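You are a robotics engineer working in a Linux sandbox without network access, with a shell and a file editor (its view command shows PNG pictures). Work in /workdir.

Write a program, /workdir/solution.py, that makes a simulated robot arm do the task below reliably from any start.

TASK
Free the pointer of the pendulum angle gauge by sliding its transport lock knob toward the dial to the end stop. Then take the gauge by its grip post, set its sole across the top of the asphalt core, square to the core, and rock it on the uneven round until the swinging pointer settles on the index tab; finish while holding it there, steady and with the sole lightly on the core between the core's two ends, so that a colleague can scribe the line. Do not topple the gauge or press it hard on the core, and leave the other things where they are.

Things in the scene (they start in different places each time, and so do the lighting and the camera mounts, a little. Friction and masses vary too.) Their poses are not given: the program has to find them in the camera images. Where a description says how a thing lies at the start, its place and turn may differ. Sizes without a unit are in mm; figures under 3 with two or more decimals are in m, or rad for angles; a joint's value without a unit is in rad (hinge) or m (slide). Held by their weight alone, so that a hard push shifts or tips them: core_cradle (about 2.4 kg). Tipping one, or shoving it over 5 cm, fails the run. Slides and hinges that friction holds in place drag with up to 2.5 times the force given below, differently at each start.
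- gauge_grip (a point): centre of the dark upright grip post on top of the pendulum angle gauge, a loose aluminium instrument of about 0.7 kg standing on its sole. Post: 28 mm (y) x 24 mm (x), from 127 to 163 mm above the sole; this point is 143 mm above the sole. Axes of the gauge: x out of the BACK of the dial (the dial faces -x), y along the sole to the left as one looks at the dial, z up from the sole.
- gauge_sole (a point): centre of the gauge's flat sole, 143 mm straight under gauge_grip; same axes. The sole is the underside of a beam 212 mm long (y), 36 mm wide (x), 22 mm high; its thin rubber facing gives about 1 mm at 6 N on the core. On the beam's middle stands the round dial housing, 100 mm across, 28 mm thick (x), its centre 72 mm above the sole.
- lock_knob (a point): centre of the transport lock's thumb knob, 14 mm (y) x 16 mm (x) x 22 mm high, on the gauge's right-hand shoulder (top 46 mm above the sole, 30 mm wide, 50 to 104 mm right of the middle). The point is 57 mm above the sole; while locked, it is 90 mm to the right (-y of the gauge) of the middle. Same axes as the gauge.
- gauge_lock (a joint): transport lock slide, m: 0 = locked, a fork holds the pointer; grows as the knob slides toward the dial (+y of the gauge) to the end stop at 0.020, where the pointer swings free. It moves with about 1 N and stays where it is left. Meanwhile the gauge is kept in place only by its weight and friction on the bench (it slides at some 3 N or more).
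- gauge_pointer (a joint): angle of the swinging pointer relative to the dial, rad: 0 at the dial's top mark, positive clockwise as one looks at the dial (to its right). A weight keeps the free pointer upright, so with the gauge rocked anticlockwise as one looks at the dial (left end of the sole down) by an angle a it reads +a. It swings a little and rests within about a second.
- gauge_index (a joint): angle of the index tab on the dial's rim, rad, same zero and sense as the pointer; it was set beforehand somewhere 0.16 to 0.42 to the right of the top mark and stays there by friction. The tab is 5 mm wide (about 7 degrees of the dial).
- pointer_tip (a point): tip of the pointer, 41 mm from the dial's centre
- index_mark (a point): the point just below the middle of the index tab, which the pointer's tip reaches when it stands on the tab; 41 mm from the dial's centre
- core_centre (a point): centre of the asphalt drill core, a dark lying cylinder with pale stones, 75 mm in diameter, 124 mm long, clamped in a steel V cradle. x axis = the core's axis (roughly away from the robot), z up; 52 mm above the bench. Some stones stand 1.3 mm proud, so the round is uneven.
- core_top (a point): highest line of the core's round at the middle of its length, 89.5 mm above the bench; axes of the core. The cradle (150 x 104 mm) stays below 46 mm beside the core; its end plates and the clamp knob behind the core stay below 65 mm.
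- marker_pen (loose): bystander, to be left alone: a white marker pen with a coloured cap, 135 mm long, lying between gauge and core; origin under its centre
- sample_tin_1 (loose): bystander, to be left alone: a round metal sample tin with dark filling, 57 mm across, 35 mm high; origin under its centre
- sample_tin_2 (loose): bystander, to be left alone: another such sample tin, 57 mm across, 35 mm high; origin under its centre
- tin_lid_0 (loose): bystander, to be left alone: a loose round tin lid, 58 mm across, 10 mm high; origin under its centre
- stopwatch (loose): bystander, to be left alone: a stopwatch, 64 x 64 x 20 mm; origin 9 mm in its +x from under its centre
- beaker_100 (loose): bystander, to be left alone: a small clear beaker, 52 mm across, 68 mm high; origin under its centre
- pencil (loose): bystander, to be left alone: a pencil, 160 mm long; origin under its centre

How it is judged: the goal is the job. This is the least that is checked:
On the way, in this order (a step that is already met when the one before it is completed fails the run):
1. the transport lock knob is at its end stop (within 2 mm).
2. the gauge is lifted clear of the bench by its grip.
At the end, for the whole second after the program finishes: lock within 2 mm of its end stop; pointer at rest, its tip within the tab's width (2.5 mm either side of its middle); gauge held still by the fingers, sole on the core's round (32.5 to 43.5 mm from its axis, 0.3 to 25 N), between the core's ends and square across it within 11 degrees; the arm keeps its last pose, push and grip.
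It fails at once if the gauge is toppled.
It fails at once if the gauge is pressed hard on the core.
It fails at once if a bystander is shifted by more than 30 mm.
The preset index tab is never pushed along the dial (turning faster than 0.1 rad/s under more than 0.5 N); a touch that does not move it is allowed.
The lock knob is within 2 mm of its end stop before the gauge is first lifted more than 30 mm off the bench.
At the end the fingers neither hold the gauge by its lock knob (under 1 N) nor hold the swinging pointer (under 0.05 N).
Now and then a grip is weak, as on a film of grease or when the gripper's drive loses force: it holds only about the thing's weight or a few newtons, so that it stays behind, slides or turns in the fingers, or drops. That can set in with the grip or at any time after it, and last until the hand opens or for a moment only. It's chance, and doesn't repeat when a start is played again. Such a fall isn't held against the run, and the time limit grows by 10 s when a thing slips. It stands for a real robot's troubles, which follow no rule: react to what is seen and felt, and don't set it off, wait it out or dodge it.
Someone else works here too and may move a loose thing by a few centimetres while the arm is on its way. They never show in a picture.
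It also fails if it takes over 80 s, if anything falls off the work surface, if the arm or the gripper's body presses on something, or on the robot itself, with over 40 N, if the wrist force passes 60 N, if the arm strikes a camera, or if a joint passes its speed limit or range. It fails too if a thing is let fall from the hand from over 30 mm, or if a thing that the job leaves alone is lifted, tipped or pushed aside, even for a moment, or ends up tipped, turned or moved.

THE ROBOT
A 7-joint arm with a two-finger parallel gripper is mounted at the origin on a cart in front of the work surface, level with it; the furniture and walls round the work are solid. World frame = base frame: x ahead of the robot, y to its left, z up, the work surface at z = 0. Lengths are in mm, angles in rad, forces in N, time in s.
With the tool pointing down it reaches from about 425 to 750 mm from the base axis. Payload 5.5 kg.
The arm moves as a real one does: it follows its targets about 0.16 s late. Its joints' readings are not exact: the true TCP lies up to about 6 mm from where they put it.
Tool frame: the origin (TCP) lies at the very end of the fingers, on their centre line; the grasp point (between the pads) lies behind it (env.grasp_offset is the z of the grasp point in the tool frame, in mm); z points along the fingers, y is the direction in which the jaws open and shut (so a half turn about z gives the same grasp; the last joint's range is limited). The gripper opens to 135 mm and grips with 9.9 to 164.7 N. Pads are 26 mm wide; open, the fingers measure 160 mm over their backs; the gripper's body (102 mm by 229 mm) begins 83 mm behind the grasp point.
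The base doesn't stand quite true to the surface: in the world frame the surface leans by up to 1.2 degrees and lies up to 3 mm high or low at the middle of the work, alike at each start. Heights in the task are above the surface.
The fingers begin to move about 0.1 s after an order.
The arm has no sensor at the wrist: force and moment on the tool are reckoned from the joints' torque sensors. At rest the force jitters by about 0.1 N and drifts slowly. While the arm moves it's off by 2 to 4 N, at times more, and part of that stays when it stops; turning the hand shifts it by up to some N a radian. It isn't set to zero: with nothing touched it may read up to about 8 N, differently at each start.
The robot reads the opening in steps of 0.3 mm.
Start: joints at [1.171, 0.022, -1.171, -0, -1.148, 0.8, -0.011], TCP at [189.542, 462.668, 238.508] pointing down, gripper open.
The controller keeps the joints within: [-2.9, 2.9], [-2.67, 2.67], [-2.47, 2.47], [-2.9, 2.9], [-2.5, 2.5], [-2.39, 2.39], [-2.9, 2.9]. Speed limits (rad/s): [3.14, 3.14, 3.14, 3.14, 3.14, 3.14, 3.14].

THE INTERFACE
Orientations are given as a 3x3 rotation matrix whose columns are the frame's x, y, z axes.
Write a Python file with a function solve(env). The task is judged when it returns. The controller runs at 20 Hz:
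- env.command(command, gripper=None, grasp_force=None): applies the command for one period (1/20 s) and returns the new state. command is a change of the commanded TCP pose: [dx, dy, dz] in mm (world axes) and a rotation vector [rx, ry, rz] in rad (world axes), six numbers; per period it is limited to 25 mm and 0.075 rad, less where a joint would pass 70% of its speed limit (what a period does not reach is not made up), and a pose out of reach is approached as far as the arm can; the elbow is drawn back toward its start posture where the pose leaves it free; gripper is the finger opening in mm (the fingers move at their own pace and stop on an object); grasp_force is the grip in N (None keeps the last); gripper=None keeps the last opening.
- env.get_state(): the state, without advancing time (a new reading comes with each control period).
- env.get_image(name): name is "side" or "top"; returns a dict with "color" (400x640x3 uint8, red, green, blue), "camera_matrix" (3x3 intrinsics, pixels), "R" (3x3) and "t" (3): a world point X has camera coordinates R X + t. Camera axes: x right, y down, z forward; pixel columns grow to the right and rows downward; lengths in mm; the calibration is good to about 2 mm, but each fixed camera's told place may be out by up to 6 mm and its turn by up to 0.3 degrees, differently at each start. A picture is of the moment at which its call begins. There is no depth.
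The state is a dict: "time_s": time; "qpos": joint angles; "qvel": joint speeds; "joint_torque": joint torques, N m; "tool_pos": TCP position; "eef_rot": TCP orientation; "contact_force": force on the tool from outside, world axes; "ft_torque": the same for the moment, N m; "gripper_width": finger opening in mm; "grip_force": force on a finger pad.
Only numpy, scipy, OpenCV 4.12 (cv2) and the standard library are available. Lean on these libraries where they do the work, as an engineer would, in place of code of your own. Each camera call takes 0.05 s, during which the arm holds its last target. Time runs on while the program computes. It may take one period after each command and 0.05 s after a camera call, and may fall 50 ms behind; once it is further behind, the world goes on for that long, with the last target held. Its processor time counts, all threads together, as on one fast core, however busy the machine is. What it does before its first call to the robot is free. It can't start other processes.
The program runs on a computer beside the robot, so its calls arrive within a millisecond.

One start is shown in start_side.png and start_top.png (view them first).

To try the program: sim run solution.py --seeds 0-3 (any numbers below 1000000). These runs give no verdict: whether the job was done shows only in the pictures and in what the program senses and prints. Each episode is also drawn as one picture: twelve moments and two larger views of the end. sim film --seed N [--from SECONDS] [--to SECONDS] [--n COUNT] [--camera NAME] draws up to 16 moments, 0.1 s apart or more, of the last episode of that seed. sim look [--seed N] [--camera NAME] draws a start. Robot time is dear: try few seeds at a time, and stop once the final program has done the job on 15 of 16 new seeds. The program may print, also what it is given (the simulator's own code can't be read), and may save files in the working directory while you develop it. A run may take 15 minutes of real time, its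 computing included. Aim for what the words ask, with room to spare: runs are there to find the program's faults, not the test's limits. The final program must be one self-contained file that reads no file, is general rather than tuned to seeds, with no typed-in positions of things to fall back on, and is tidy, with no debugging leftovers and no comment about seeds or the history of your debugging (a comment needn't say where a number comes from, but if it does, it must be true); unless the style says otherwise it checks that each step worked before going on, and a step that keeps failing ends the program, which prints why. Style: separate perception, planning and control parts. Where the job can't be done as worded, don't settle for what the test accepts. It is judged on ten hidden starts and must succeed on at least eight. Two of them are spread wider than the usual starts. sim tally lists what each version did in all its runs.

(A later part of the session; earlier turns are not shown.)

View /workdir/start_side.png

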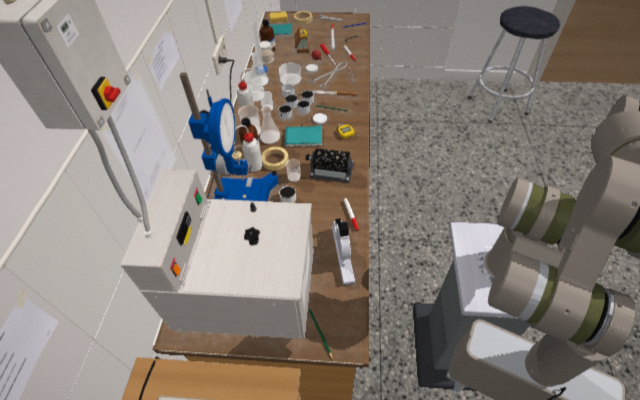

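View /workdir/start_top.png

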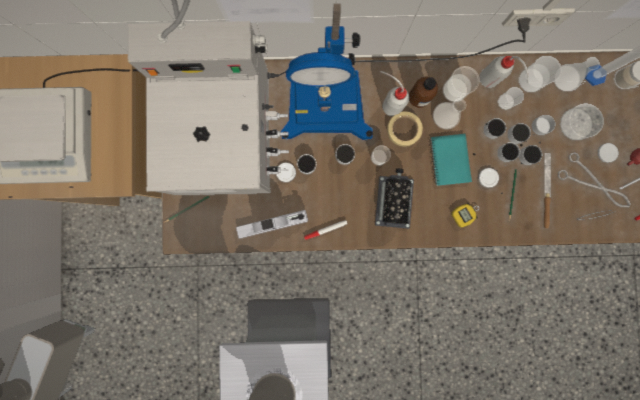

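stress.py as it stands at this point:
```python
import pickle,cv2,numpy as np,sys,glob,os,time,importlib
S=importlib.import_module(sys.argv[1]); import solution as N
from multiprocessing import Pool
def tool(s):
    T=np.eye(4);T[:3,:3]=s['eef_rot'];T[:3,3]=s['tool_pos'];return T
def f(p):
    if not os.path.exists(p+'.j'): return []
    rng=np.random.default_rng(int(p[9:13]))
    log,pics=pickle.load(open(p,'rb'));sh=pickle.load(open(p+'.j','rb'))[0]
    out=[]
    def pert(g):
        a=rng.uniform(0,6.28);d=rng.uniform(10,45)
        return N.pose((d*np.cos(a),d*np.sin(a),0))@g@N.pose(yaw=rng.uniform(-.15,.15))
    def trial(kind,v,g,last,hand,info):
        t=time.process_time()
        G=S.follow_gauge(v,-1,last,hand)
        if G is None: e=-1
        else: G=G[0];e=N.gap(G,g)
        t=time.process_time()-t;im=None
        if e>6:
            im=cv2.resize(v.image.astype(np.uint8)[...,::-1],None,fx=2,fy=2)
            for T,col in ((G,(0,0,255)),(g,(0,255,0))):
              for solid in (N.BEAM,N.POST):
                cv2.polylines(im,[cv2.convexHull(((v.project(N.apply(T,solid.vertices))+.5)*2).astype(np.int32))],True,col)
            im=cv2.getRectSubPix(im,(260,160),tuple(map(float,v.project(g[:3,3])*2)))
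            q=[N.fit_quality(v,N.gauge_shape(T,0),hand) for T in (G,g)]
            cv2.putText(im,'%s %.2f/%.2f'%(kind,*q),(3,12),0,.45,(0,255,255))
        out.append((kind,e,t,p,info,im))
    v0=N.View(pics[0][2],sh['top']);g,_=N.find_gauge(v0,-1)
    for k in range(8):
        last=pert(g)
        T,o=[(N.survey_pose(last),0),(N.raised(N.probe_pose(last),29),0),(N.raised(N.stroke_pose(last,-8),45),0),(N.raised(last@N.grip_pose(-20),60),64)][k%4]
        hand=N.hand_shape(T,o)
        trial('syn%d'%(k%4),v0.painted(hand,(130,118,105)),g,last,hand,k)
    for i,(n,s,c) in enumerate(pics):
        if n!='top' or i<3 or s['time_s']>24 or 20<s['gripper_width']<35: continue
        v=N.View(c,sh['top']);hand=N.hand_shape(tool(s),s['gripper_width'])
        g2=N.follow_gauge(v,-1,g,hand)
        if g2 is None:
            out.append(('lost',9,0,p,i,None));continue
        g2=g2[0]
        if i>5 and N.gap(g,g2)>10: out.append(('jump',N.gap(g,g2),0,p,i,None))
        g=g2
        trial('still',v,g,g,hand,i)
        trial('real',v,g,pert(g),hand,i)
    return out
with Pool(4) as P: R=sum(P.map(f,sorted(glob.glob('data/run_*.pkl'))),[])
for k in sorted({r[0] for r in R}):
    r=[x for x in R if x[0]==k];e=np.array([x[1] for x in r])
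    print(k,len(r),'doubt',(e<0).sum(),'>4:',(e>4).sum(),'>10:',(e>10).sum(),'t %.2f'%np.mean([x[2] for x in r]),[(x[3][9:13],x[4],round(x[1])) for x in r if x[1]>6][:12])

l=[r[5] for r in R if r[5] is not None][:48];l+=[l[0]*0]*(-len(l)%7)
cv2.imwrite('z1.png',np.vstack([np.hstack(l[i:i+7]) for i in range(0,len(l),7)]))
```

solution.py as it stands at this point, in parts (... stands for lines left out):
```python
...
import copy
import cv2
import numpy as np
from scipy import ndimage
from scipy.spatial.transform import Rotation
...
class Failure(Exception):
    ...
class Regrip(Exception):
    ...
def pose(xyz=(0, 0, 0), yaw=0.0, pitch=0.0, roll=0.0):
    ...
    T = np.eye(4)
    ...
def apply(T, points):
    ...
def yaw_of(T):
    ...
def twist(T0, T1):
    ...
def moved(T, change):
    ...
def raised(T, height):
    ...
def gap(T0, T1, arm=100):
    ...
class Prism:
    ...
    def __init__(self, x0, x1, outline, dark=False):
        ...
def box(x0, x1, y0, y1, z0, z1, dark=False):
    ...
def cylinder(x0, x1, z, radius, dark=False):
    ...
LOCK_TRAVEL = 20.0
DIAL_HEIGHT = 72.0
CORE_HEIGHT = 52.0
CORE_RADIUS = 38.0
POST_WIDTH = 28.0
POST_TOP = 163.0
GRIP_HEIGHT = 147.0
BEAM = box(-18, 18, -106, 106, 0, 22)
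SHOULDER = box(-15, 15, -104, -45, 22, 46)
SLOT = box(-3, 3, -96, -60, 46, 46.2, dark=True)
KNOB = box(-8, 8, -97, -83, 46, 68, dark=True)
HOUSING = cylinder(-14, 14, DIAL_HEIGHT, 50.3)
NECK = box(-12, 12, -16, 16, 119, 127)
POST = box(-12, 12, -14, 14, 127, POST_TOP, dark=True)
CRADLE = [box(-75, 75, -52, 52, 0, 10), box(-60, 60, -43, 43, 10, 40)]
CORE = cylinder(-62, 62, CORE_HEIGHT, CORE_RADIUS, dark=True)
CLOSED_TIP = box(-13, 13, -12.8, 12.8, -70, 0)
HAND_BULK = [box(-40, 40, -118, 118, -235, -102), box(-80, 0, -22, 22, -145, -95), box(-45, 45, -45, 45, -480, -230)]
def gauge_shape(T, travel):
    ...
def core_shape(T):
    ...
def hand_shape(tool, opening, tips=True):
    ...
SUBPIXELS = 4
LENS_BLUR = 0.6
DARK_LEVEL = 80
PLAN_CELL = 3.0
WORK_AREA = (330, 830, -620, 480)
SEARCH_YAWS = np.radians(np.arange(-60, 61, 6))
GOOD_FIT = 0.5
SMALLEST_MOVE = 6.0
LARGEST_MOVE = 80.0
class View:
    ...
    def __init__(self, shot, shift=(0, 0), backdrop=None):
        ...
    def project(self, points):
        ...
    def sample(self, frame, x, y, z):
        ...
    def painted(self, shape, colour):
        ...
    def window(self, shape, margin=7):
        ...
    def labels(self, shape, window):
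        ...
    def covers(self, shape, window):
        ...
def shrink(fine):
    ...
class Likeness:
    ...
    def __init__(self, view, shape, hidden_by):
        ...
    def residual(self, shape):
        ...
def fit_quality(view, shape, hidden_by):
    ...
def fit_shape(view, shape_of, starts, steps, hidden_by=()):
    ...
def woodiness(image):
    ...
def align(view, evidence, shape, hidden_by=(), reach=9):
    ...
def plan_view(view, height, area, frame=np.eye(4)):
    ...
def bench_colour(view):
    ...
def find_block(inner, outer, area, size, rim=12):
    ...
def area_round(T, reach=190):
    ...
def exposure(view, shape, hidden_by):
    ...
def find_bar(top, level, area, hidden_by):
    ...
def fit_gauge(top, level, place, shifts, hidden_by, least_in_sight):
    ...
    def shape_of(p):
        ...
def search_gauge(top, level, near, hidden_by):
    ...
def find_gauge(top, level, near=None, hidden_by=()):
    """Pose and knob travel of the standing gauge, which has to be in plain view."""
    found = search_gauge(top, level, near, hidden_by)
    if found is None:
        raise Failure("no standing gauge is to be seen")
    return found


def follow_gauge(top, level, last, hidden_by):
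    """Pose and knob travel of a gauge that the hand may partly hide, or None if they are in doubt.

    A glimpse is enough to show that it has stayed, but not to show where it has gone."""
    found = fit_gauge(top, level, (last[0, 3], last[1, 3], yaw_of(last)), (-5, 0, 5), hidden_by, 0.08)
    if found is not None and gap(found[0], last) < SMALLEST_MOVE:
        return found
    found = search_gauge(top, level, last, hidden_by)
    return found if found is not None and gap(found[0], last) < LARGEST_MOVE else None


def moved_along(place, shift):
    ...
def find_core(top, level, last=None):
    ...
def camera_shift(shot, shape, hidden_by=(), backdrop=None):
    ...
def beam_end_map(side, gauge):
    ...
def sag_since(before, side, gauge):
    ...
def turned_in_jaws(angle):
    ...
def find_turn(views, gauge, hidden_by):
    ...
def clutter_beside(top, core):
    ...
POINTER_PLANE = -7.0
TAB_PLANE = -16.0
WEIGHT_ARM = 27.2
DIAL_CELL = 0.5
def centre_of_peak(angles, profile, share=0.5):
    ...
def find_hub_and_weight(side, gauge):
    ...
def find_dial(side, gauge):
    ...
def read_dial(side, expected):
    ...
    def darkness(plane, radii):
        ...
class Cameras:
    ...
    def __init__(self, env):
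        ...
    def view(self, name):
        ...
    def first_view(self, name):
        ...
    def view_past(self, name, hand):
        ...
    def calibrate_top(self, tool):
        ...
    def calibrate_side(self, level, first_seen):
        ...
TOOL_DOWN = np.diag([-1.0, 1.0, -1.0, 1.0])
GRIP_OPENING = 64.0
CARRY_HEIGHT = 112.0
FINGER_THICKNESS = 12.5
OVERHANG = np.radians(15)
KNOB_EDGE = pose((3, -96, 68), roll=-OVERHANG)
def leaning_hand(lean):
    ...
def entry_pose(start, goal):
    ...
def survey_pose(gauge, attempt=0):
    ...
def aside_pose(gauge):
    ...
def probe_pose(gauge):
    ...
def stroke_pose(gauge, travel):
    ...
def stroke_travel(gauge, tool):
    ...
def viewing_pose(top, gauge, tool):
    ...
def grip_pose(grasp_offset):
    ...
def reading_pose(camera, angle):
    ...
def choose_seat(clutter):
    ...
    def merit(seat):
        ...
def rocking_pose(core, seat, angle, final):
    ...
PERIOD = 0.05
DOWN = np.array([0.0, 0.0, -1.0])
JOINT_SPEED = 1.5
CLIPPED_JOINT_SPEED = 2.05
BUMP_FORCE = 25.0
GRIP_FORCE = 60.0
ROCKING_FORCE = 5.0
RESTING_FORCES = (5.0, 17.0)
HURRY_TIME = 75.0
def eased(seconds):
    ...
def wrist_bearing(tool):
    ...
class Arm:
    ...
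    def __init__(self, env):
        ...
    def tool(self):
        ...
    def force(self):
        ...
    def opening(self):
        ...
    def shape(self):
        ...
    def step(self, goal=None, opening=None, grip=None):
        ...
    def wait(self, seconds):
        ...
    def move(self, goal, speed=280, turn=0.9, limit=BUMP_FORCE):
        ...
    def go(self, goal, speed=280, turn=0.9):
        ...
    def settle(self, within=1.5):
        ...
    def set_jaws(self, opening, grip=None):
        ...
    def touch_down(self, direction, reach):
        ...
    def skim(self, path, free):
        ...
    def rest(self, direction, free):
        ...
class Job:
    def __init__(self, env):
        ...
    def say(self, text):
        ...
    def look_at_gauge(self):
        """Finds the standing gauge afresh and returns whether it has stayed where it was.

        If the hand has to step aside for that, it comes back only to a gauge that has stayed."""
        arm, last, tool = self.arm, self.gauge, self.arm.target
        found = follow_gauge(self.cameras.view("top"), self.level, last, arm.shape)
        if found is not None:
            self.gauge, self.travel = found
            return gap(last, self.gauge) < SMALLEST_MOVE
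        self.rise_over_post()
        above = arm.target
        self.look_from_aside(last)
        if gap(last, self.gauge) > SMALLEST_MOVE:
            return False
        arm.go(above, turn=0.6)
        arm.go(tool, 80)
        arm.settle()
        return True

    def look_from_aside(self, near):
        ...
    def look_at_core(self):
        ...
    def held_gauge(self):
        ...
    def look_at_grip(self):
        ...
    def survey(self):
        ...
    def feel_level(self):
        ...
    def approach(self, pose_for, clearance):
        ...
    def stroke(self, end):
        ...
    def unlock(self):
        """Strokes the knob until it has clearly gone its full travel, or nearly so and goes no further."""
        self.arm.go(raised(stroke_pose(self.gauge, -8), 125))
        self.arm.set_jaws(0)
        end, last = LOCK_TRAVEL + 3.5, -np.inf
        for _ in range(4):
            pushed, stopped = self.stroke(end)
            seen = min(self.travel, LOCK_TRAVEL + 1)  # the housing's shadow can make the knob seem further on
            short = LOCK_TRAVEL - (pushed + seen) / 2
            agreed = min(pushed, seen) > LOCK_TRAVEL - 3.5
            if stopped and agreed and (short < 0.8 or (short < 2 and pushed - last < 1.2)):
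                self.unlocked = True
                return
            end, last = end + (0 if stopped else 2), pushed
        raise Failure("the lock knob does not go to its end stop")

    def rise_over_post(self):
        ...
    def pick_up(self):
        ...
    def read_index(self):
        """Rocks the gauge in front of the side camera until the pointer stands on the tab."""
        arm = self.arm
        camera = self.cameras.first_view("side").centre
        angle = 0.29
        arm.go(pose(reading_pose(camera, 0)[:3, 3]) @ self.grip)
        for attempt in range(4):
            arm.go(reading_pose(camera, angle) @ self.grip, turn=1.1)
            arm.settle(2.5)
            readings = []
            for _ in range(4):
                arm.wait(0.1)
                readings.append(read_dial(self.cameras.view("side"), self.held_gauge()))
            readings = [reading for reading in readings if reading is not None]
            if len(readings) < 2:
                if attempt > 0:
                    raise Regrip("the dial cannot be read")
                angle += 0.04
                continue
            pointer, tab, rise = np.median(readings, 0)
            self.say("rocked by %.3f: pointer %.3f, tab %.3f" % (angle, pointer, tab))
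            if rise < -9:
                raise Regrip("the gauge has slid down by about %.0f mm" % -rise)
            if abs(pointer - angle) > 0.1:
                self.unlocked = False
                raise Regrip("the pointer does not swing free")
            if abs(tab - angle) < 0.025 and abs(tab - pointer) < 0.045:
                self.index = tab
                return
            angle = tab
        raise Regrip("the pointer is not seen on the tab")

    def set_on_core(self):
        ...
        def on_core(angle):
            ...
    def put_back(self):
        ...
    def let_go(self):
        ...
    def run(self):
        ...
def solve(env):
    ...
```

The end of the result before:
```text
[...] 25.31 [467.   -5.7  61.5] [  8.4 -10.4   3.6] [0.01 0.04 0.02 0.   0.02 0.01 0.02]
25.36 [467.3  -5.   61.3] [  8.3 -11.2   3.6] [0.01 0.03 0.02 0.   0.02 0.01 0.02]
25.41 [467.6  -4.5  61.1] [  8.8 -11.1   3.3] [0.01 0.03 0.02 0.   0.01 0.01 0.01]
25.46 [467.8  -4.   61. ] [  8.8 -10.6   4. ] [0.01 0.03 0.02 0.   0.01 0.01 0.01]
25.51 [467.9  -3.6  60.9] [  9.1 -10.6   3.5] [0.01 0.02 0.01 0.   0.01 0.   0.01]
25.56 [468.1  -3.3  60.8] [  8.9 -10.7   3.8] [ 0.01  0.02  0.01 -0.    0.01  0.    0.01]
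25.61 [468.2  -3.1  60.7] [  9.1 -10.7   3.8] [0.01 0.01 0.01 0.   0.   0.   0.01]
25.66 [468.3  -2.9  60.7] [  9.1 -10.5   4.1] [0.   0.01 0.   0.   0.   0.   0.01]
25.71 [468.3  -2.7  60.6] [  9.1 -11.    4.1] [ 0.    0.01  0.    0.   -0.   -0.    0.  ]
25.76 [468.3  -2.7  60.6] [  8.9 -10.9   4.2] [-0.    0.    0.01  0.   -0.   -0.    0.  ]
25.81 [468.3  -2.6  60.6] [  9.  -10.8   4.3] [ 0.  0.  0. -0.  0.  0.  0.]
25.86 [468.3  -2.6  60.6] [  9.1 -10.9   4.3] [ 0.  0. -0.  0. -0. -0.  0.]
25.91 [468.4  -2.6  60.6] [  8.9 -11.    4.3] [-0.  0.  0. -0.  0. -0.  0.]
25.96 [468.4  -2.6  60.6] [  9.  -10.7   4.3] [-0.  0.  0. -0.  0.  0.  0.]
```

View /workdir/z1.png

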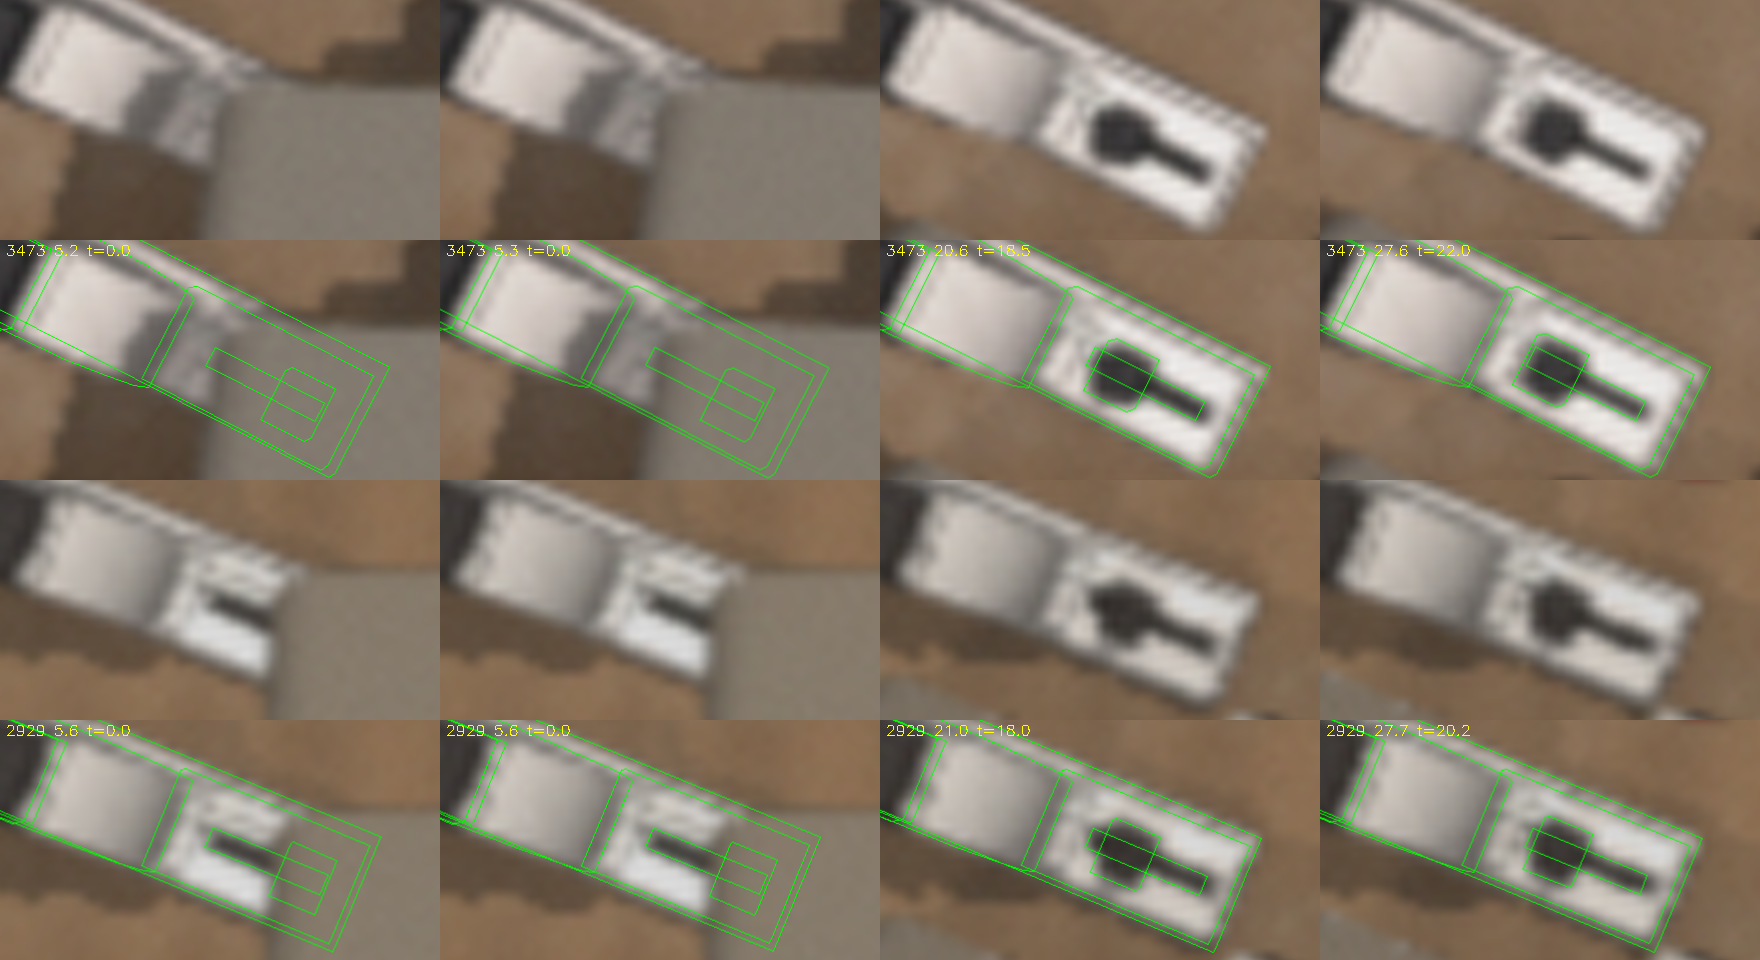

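```bash
cd /workdir && python3 - <<'E'
s=open('solution.py').read()
def rep(a,b):
    global s
    assert s.count(a)==1,a
    s=s.replace(a,b)
rep('''        for _ in range(4):
            pushed, stopped = self.stroke(end)''','''        for tolerance in (0.0, 0.8, 0.8, 0.8):
            pushed, stopped = self.stroke(end)''')
rep("(short < 0.8 or","(short < tolerance or")
open('solution.py','w').write(s)
E
cat solution.py dev.py > r.py; sim run r.py --seeds 49,102 | tee out | grep -v "drawn\|printed\|shift"
```

```text
seed 49: ran (61.48 s, 1.93 s of it while the program computed)
  peaks (forces smoothed over 0.04 s; joint_speed as a share of its limit): {'wrist_N': 8.87, 'joint_speed': 0.42}; upsets: ['angle_gauge was moved 26 mm at 6.0 s']
      7.4 s  stepping aside to see the gauge
     22.4 s  knob seen at 21.5 mm, pushed to 22.0 mm; the gauge gave way by 1.2 mm
     25.3 s  stepping aside to see the gauge
     30.9 s  stepping aside to see the gauge
     42.0 s  rocked by 0.290: pointer 0.286, tab 0.273
     59.0 s  holding the gauge on the core at 0.273 rad with 12.4 N
       gauge [526.95 100.05  -1.4 ] 0.33 core [ 589.01 -317.64] 0.11 along (0, 0) after -0.2..0.1
       qmax 2.26 rise [1.5 1.8 1.7 1.6]
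       touches 2 h 3.3 peak 15.3
       data/run_3780.pkl
seed 102: ran (59.66 s, 1.06 s of it while the program computed)
  peaks (forces smoothed over 0.04 s; joint_speed as a share of its limit): {'wrist_N': 8.47, 'joint_speed': 0.4}; upsets: ['angle_gauge was moved 26 mm at 3.4 s']
      5.3 s  stepping aside to see the gauge
     21.2 s  knob seen at 20.4 mm, pushed to 18.9 mm; the gauge gave way by 4.0 mm
     27.8 s  knob seen at 23.0 mm, pushed to 18.9 mm; the gauge gave way by 4.0 mm
     39.1 s  rocked by 0.290: pointer 0.284, tab 0.402
     40.5 s  rocked by 0.402: pointer 0.390, tab 0.406
     57.2 s  holding the gauge on the core at 0.406 rad with 11.6 N
       gauge [465.31 150.97  -2.98] -0.15 core [ 585.41 -318.08] -0.08 along (0, 0) after -0.0..0.2
       qmax 2.32 rise [-2.  -1.5 -1.3 -1.6 -2.2 -1.8 -1.5 -1.7]
       touches 2 h 4.4 peak 11.5
       data/run_3779.pkl
2 run
```

```bash
cd /workdir && python3 - <<'E'
import pickle,numpy as np,solution as S,cv2
def tool(s):
    T=np.eye(4);T[:3,:3]=s['eef_rot'];T[:3,3]=s['tool_pos'];return T
p='data/run_3780.pkl'
log,pics=pickle.load(open(p,'rb'));sh=pickle.load(open(p+'.j','rb'))[0]
g=S.pose((526.95,100.05,-1.4),.33);ims=[]
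for n,s,c in pics:
    if n=='top' and 22<s['time_s']<36:
        v=S.View(c,sh['top']);hand=S.hand_shape(tool(s),s['gripper_width']);shape=S.gauge_shape(g,20)
        r=S.fit_gauge(v,-1.4,(g[0,3],g[1,3],.33),(-5,0,5),hand,0)
        print(s['time_s'],np.round(S.exposure(v,shape,hand),2),round(S.fit_quality(v,shape,hand),2),r and S.gap(r[0],g))
        im=cv2.resize(c['color'][...,::-1],None,fx=3,fy=3)
        for solid,TT in hand: cv2.polylines(im,[cv2.convexHull(((v.project(S.apply(TT,solid.vertices))+.5)*3).astype(np.int32))],True,(0,0,255))
        ims.append(cv2.getRectSubPix(im,(360,300),tuple(map(float,v.project(g[:3,3])*3))))
cv2.imwrite('z1.png',np.hstack(ims[:5]))
E
```

View /workdir/z1.png

```text
22.4417 [0.97 0.  ] 0.92 0.2387708668479663
24.5917 [0.08 0.  ] 0.94 1.1917335675970482
26.5667 [1. 0.] 0.9 0.2905345809196039
29.8583 [0.09 0.  ] 0.91 2.3597695819649296
32.175 [1. 0.] 0.9 0.27378448493965324
35.0333 [0.1 0. ] 0.91 2.4542816448207816
```

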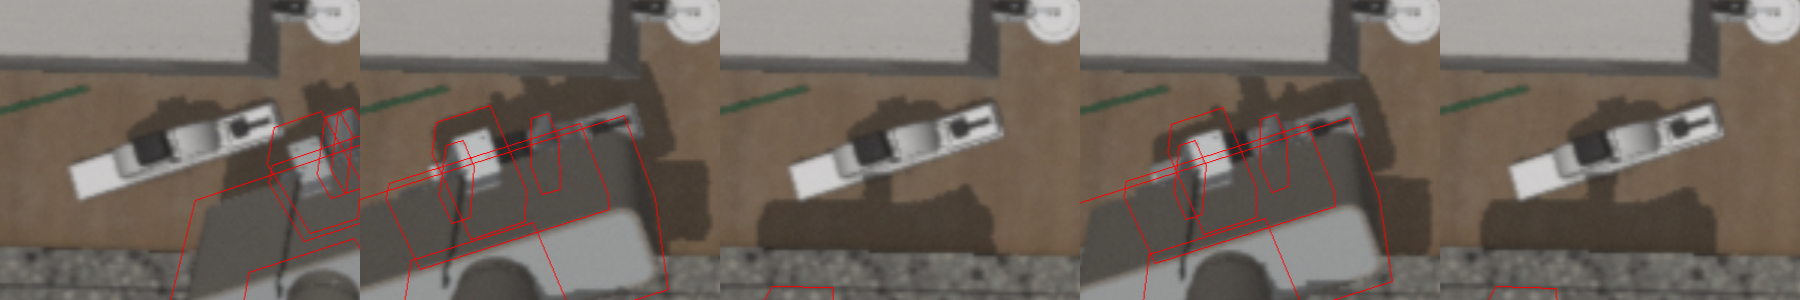

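```bash
cd /workdir && python3 - <<'E'
s=open('solution.py').read()
def rep(a,b):
    global s
    assert s.count(a)==1,a
    s=s.replace(a,b)
rep('''        found = follow_gauge(self.cameras.view("top"), self.level, last, arm.shape)
''','''        found = follow_gauge(self.cameras.view("top"), self.level, last, self.travel, arm.shape)
''')
rep("def follow_gauge(top, level, last, hidden_by):","def follow_gauge(top, level, last, travel, hidden_by):")
rep('''    found = fit_gauge(top, level, (last[0, 3], last[1, 3], yaw_of(last)), (-5, 0, 5), hidden_by, 0.08)
''','''    in_sight, bench = exposure(top, gauge_shape(last, travel), hidden_by)
    if in_sight < 0.2 and bench < 0.15:
        return last, travel
    found = fit_gauge(top, level, (last[0, 3], last[1, 3], yaw_of(last)), (-5, 0, 5), hidden_by, 0.1)
''')
open('solution.py','w').write(s)
E
sed -i 's/follow_gauge(v,-1,last,hand)/follow_gauge(v,-1,last,10,hand)/; s/follow_gauge(v,-1,g,hand)/follow_gauge(v,-1,g,10,hand)/' stress.py; python3 stress.py solution | cut -c1-220; sim run solution.py --seeds 104-107
```

```text
jump 3 doubt 0 >4: 3 >10: 3 t 0.00 [('2520', 8, 14), ('2974', 9, 27), ('3255', 9, 27)]
lost 17 doubt 0 >4: 17 >10: 0 t 0.00 [('2168', 4, 9), ('2287', 4, 9), ('2565', 3, 9), ('2565', 4, 9), ('2974', 4, 9), ('2974', 5, 9), ('2974', 6, 9), ('2974', 7, 9), ('2974', 8, 9), ('3255', 4, 9), ('3255', 5, 9), ('3255
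real 341 doubt 132 >4: 10 >10: 10 t 0.40 [('2172', 13, 28), ('2174', 11, 37), ('2330', 11, 28), ('2354', 9, 38), ('2805', 4, 13), ('2926', 4, 41), ('3253', 4, 16), ('3253', 5, 33), ('3255', 10, 21), ('3257', 5, 22)]
still 341 doubt 0 >4: 0 >10: 0 t 0.08 []
syn0 86 doubt 15 >4: 0 >10: 0 t 0.42 []
syn1 86 doubt 52 >4: 2 >10: 2 t 0.45 [('2958', 5, 30), ('3780', 5, 30)]
syn2 86 doubt 36 >4: 0 >10: 0 t 0.43 []
syn3 86 doubt 55 >4: 6 >10: 6 t 0.42 [('2172', 7, 14), ('2926', 7, 30), ('2974', 7, 26), ('3253', 7, 23), ('3255', 3, 26), ('3780', 3, 27)]
seed 104: ran (62.02 s, 0.77 s of it while the program computed)
  peaks (forces smoothed over 0.04 s; joint_speed as a share of its limit): {'wrist_N': 6.95, 'joint_speed': 0.4}
  printed:
      5.2 s  stepping aside to see the gauge
     20.9 s  knob seen at 20.0 mm, pushed to 18.7 mm; the gauge gave way by 5.1 mm
     27.5 s  knob seen at 22.0 mm, pushed to 20.6 mm; the gauge gave way by 3.2 mm
     38.4 s  rocked by 0.290: pointer 0.290, tab 0.325
     39.5 s  rocked by 0.325: pointer 0.316, tab 0.327
     60.7 s  holding the gauge on the core at 0.327 rad with 8.5 N
seed 105: ran (52.7 s, 0.8 s of it while the program computed)
  peaks (forces smoothed over 0.04 s; joint_speed as a share of its limit): {'wrist_N': 7.46, 'joint_speed': 0.4}; upsets: ['angle_gauge was moved 29 mm at 5.8 s']
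  printed:
      7.0 s  stepping aside to see the gauge
     22.4 s  knob seen at 21.2 mm, pushed to 21.0 mm; the gauge gave way by 2.3 mm
     33.2 s  rocked by 0.290: pointer 0.290, tab 0.316
     34.3 s  rocked by 0.316: pointer 0.309, tab 0.324
     51.4 s  holding the gauge on the core at 0.324 rad with 12.6 N
seed 106: ran (49.96 s, 1.36 s of it while the program computed)
  peaks (forces smoothed over 0.04 s; joint_speed as a share of its limit): {'wrist_N': 8.81, 'joint_speed': 0.47}
  printed:
     20.7 s  knob seen at 20.9 mm, pushed to 19.7 mm; the gauge gave way by 4.0 mm
     31.1 s  rocked by 0.290: pointer 0.298, tab 0.247
     32.3 s  rocked by 0.247: pointer 0.249, tab 0.245
     48.7 s  holding the gauge on the core at 0.245 rad with 6.9 N
seed 107: ran (51.44 s, 0.69 s of it while the program computed)
  peaks (forces smoothed over 0.04 s; joint_speed as a share of its limit): {'wrist_N': 9.34, 'joint_speed': 0.43}
  printed:
     19.6 s  knob seen at 19.5 mm, pushed to 20.6 mm; the gauge gave way by 3.0 mm
     29.6 s  rocked by 0.290: pointer 0.277, tab 0.206
     30.9 s  rocked by 0.206: pointer 0.200, tab 0.206
     50.1 s  holding the gauge on the core at 0.206 rad with 15.2 N
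seed 104 drawn, picture: /workdir/pics/film_99_104.png
seed 105 drawn, picture: /workdir/pics/film_99_105.png
seed 106 drawn, picture: /workdir/pics/film_99_106.png
seed 107 drawn, picture: /workdir/pics/film_99_107.png
4 run
```

View /workdir/pics/film_99_104.png

```bash
cd /workdir && sim run solution.py --seeds 108-111
```

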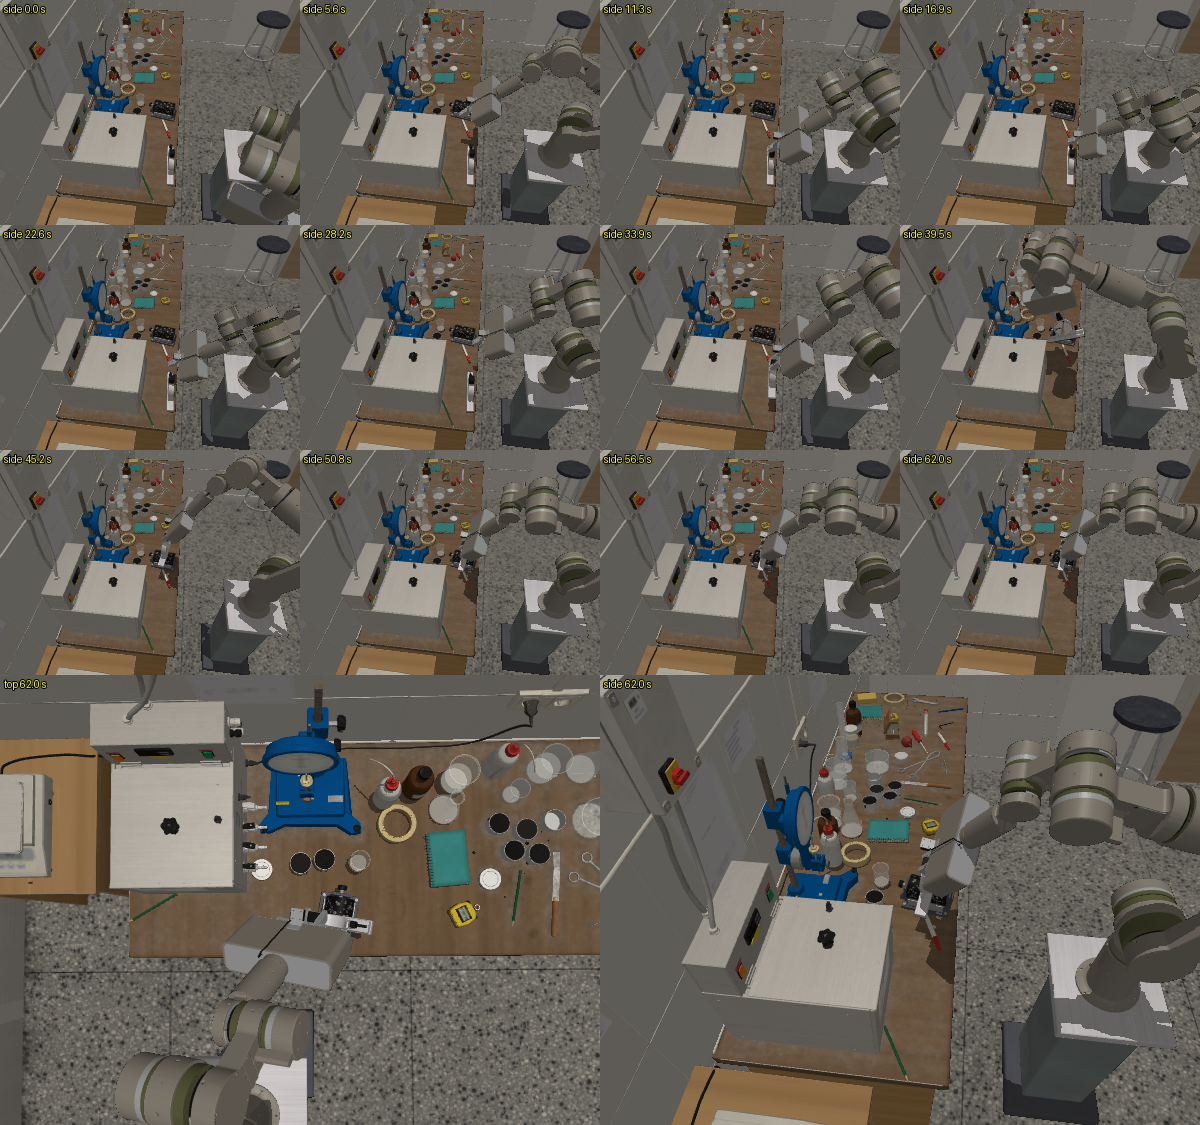

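```text
seed 108: ran (56.58 s, 1.02 s of it while the program computed)
  peaks (forces smoothed over 0.04 s; joint_speed as a share of its limit): {'wrist_N': 7.8, 'joint_speed': 0.4}; upsets: ['angle_gauge was moved 27 mm at 3.6 s']
  printed:
     19.4 s  knob seen at 19.1 mm, pushed to 20.7 mm; the gauge gave way by 2.9 mm
     26.4 s  knob seen at 21.5 mm, pushed to 20.7 mm; the gauge gave way by 2.9 mm
     37.0 s  rocked by 0.290: pointer 0.291, tab 0.394
     38.3 s  rocked by 0.394: pointer 0.384, tab 0.400
     55.3 s  holding the gauge on the core at 0.400 rad with 12.8 N
seed 109: ran (55.89 s, 1.49 s of it while the program computed)
  peaks (forces smoothed over 0.04 s; joint_speed as a share of its limit): {'wrist_N': 7.51, 'joint_speed': 0.5}
  printed:
     20.5 s  knob seen at 19.9 mm, pushed to 17.4 mm; the gauge gave way by 6.3 mm
     27.2 s  knob seen at 22.6 mm, pushed to 19.4 mm; the gauge gave way by 4.3 mm
     38.2 s  rocked by 0.290: pointer 0.292, tab 0.301
     54.6 s  holding the gauge on the core at 0.301 rad with 12.1 N
seed 110: ran (49.61 s, 0.76 s of it while the program computed)
  peaks (forces smoothed over 0.04 s; joint_speed as a share of its limit): {'wrist_N': 8.63, 'joint_speed': 0.41}
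  printed:
     19.8 s  knob seen at 21.6 mm, pushed to 21.7 mm; the gauge gave way by 1.8 mm
     30.0 s  rocked by 0.290: pointer 0.283, tab 0.194
     31.3 s  rocked by 0.194: pointer 0.198, tab 0.197
     48.3 s  holding the gauge on the core at 0.197 rad with 15.8 N
seed 111: ran (56.84 s, 0.94 s of it while the program computed)
  peaks (forces smoothed over 0.04 s; joint_speed as a share of its limit): {'wrist_N': 8.85, 'joint_speed': 0.47}
  printed:
     20.2 s  knob seen at 21.2 mm, pushed to 19.0 mm; the gauge gave way by 4.1 mm
     26.6 s  knob seen at 21.4 mm, pushed to 19.1 mm; the gauge gave way by 4.2 mm
     37.0 s  rocked by 0.290: pointer 0.279, tab 0.221
     38.2 s  rocked by 0.221: pointer 0.217, tab 0.220
     55.5 s  holding the gauge on the core at 0.220 rad with 11.3 N
seed 108 drawn, picture: /workdir/pics/film_103_108.png
seed 109 drawn, picture: /workdir/pics/film_103_109.png
seed 110 drawn, picture: /workdir/pics/film_103_110.png
seed 111 drawn, picture: /workdir/pics/film_103_111.png
4 run
```

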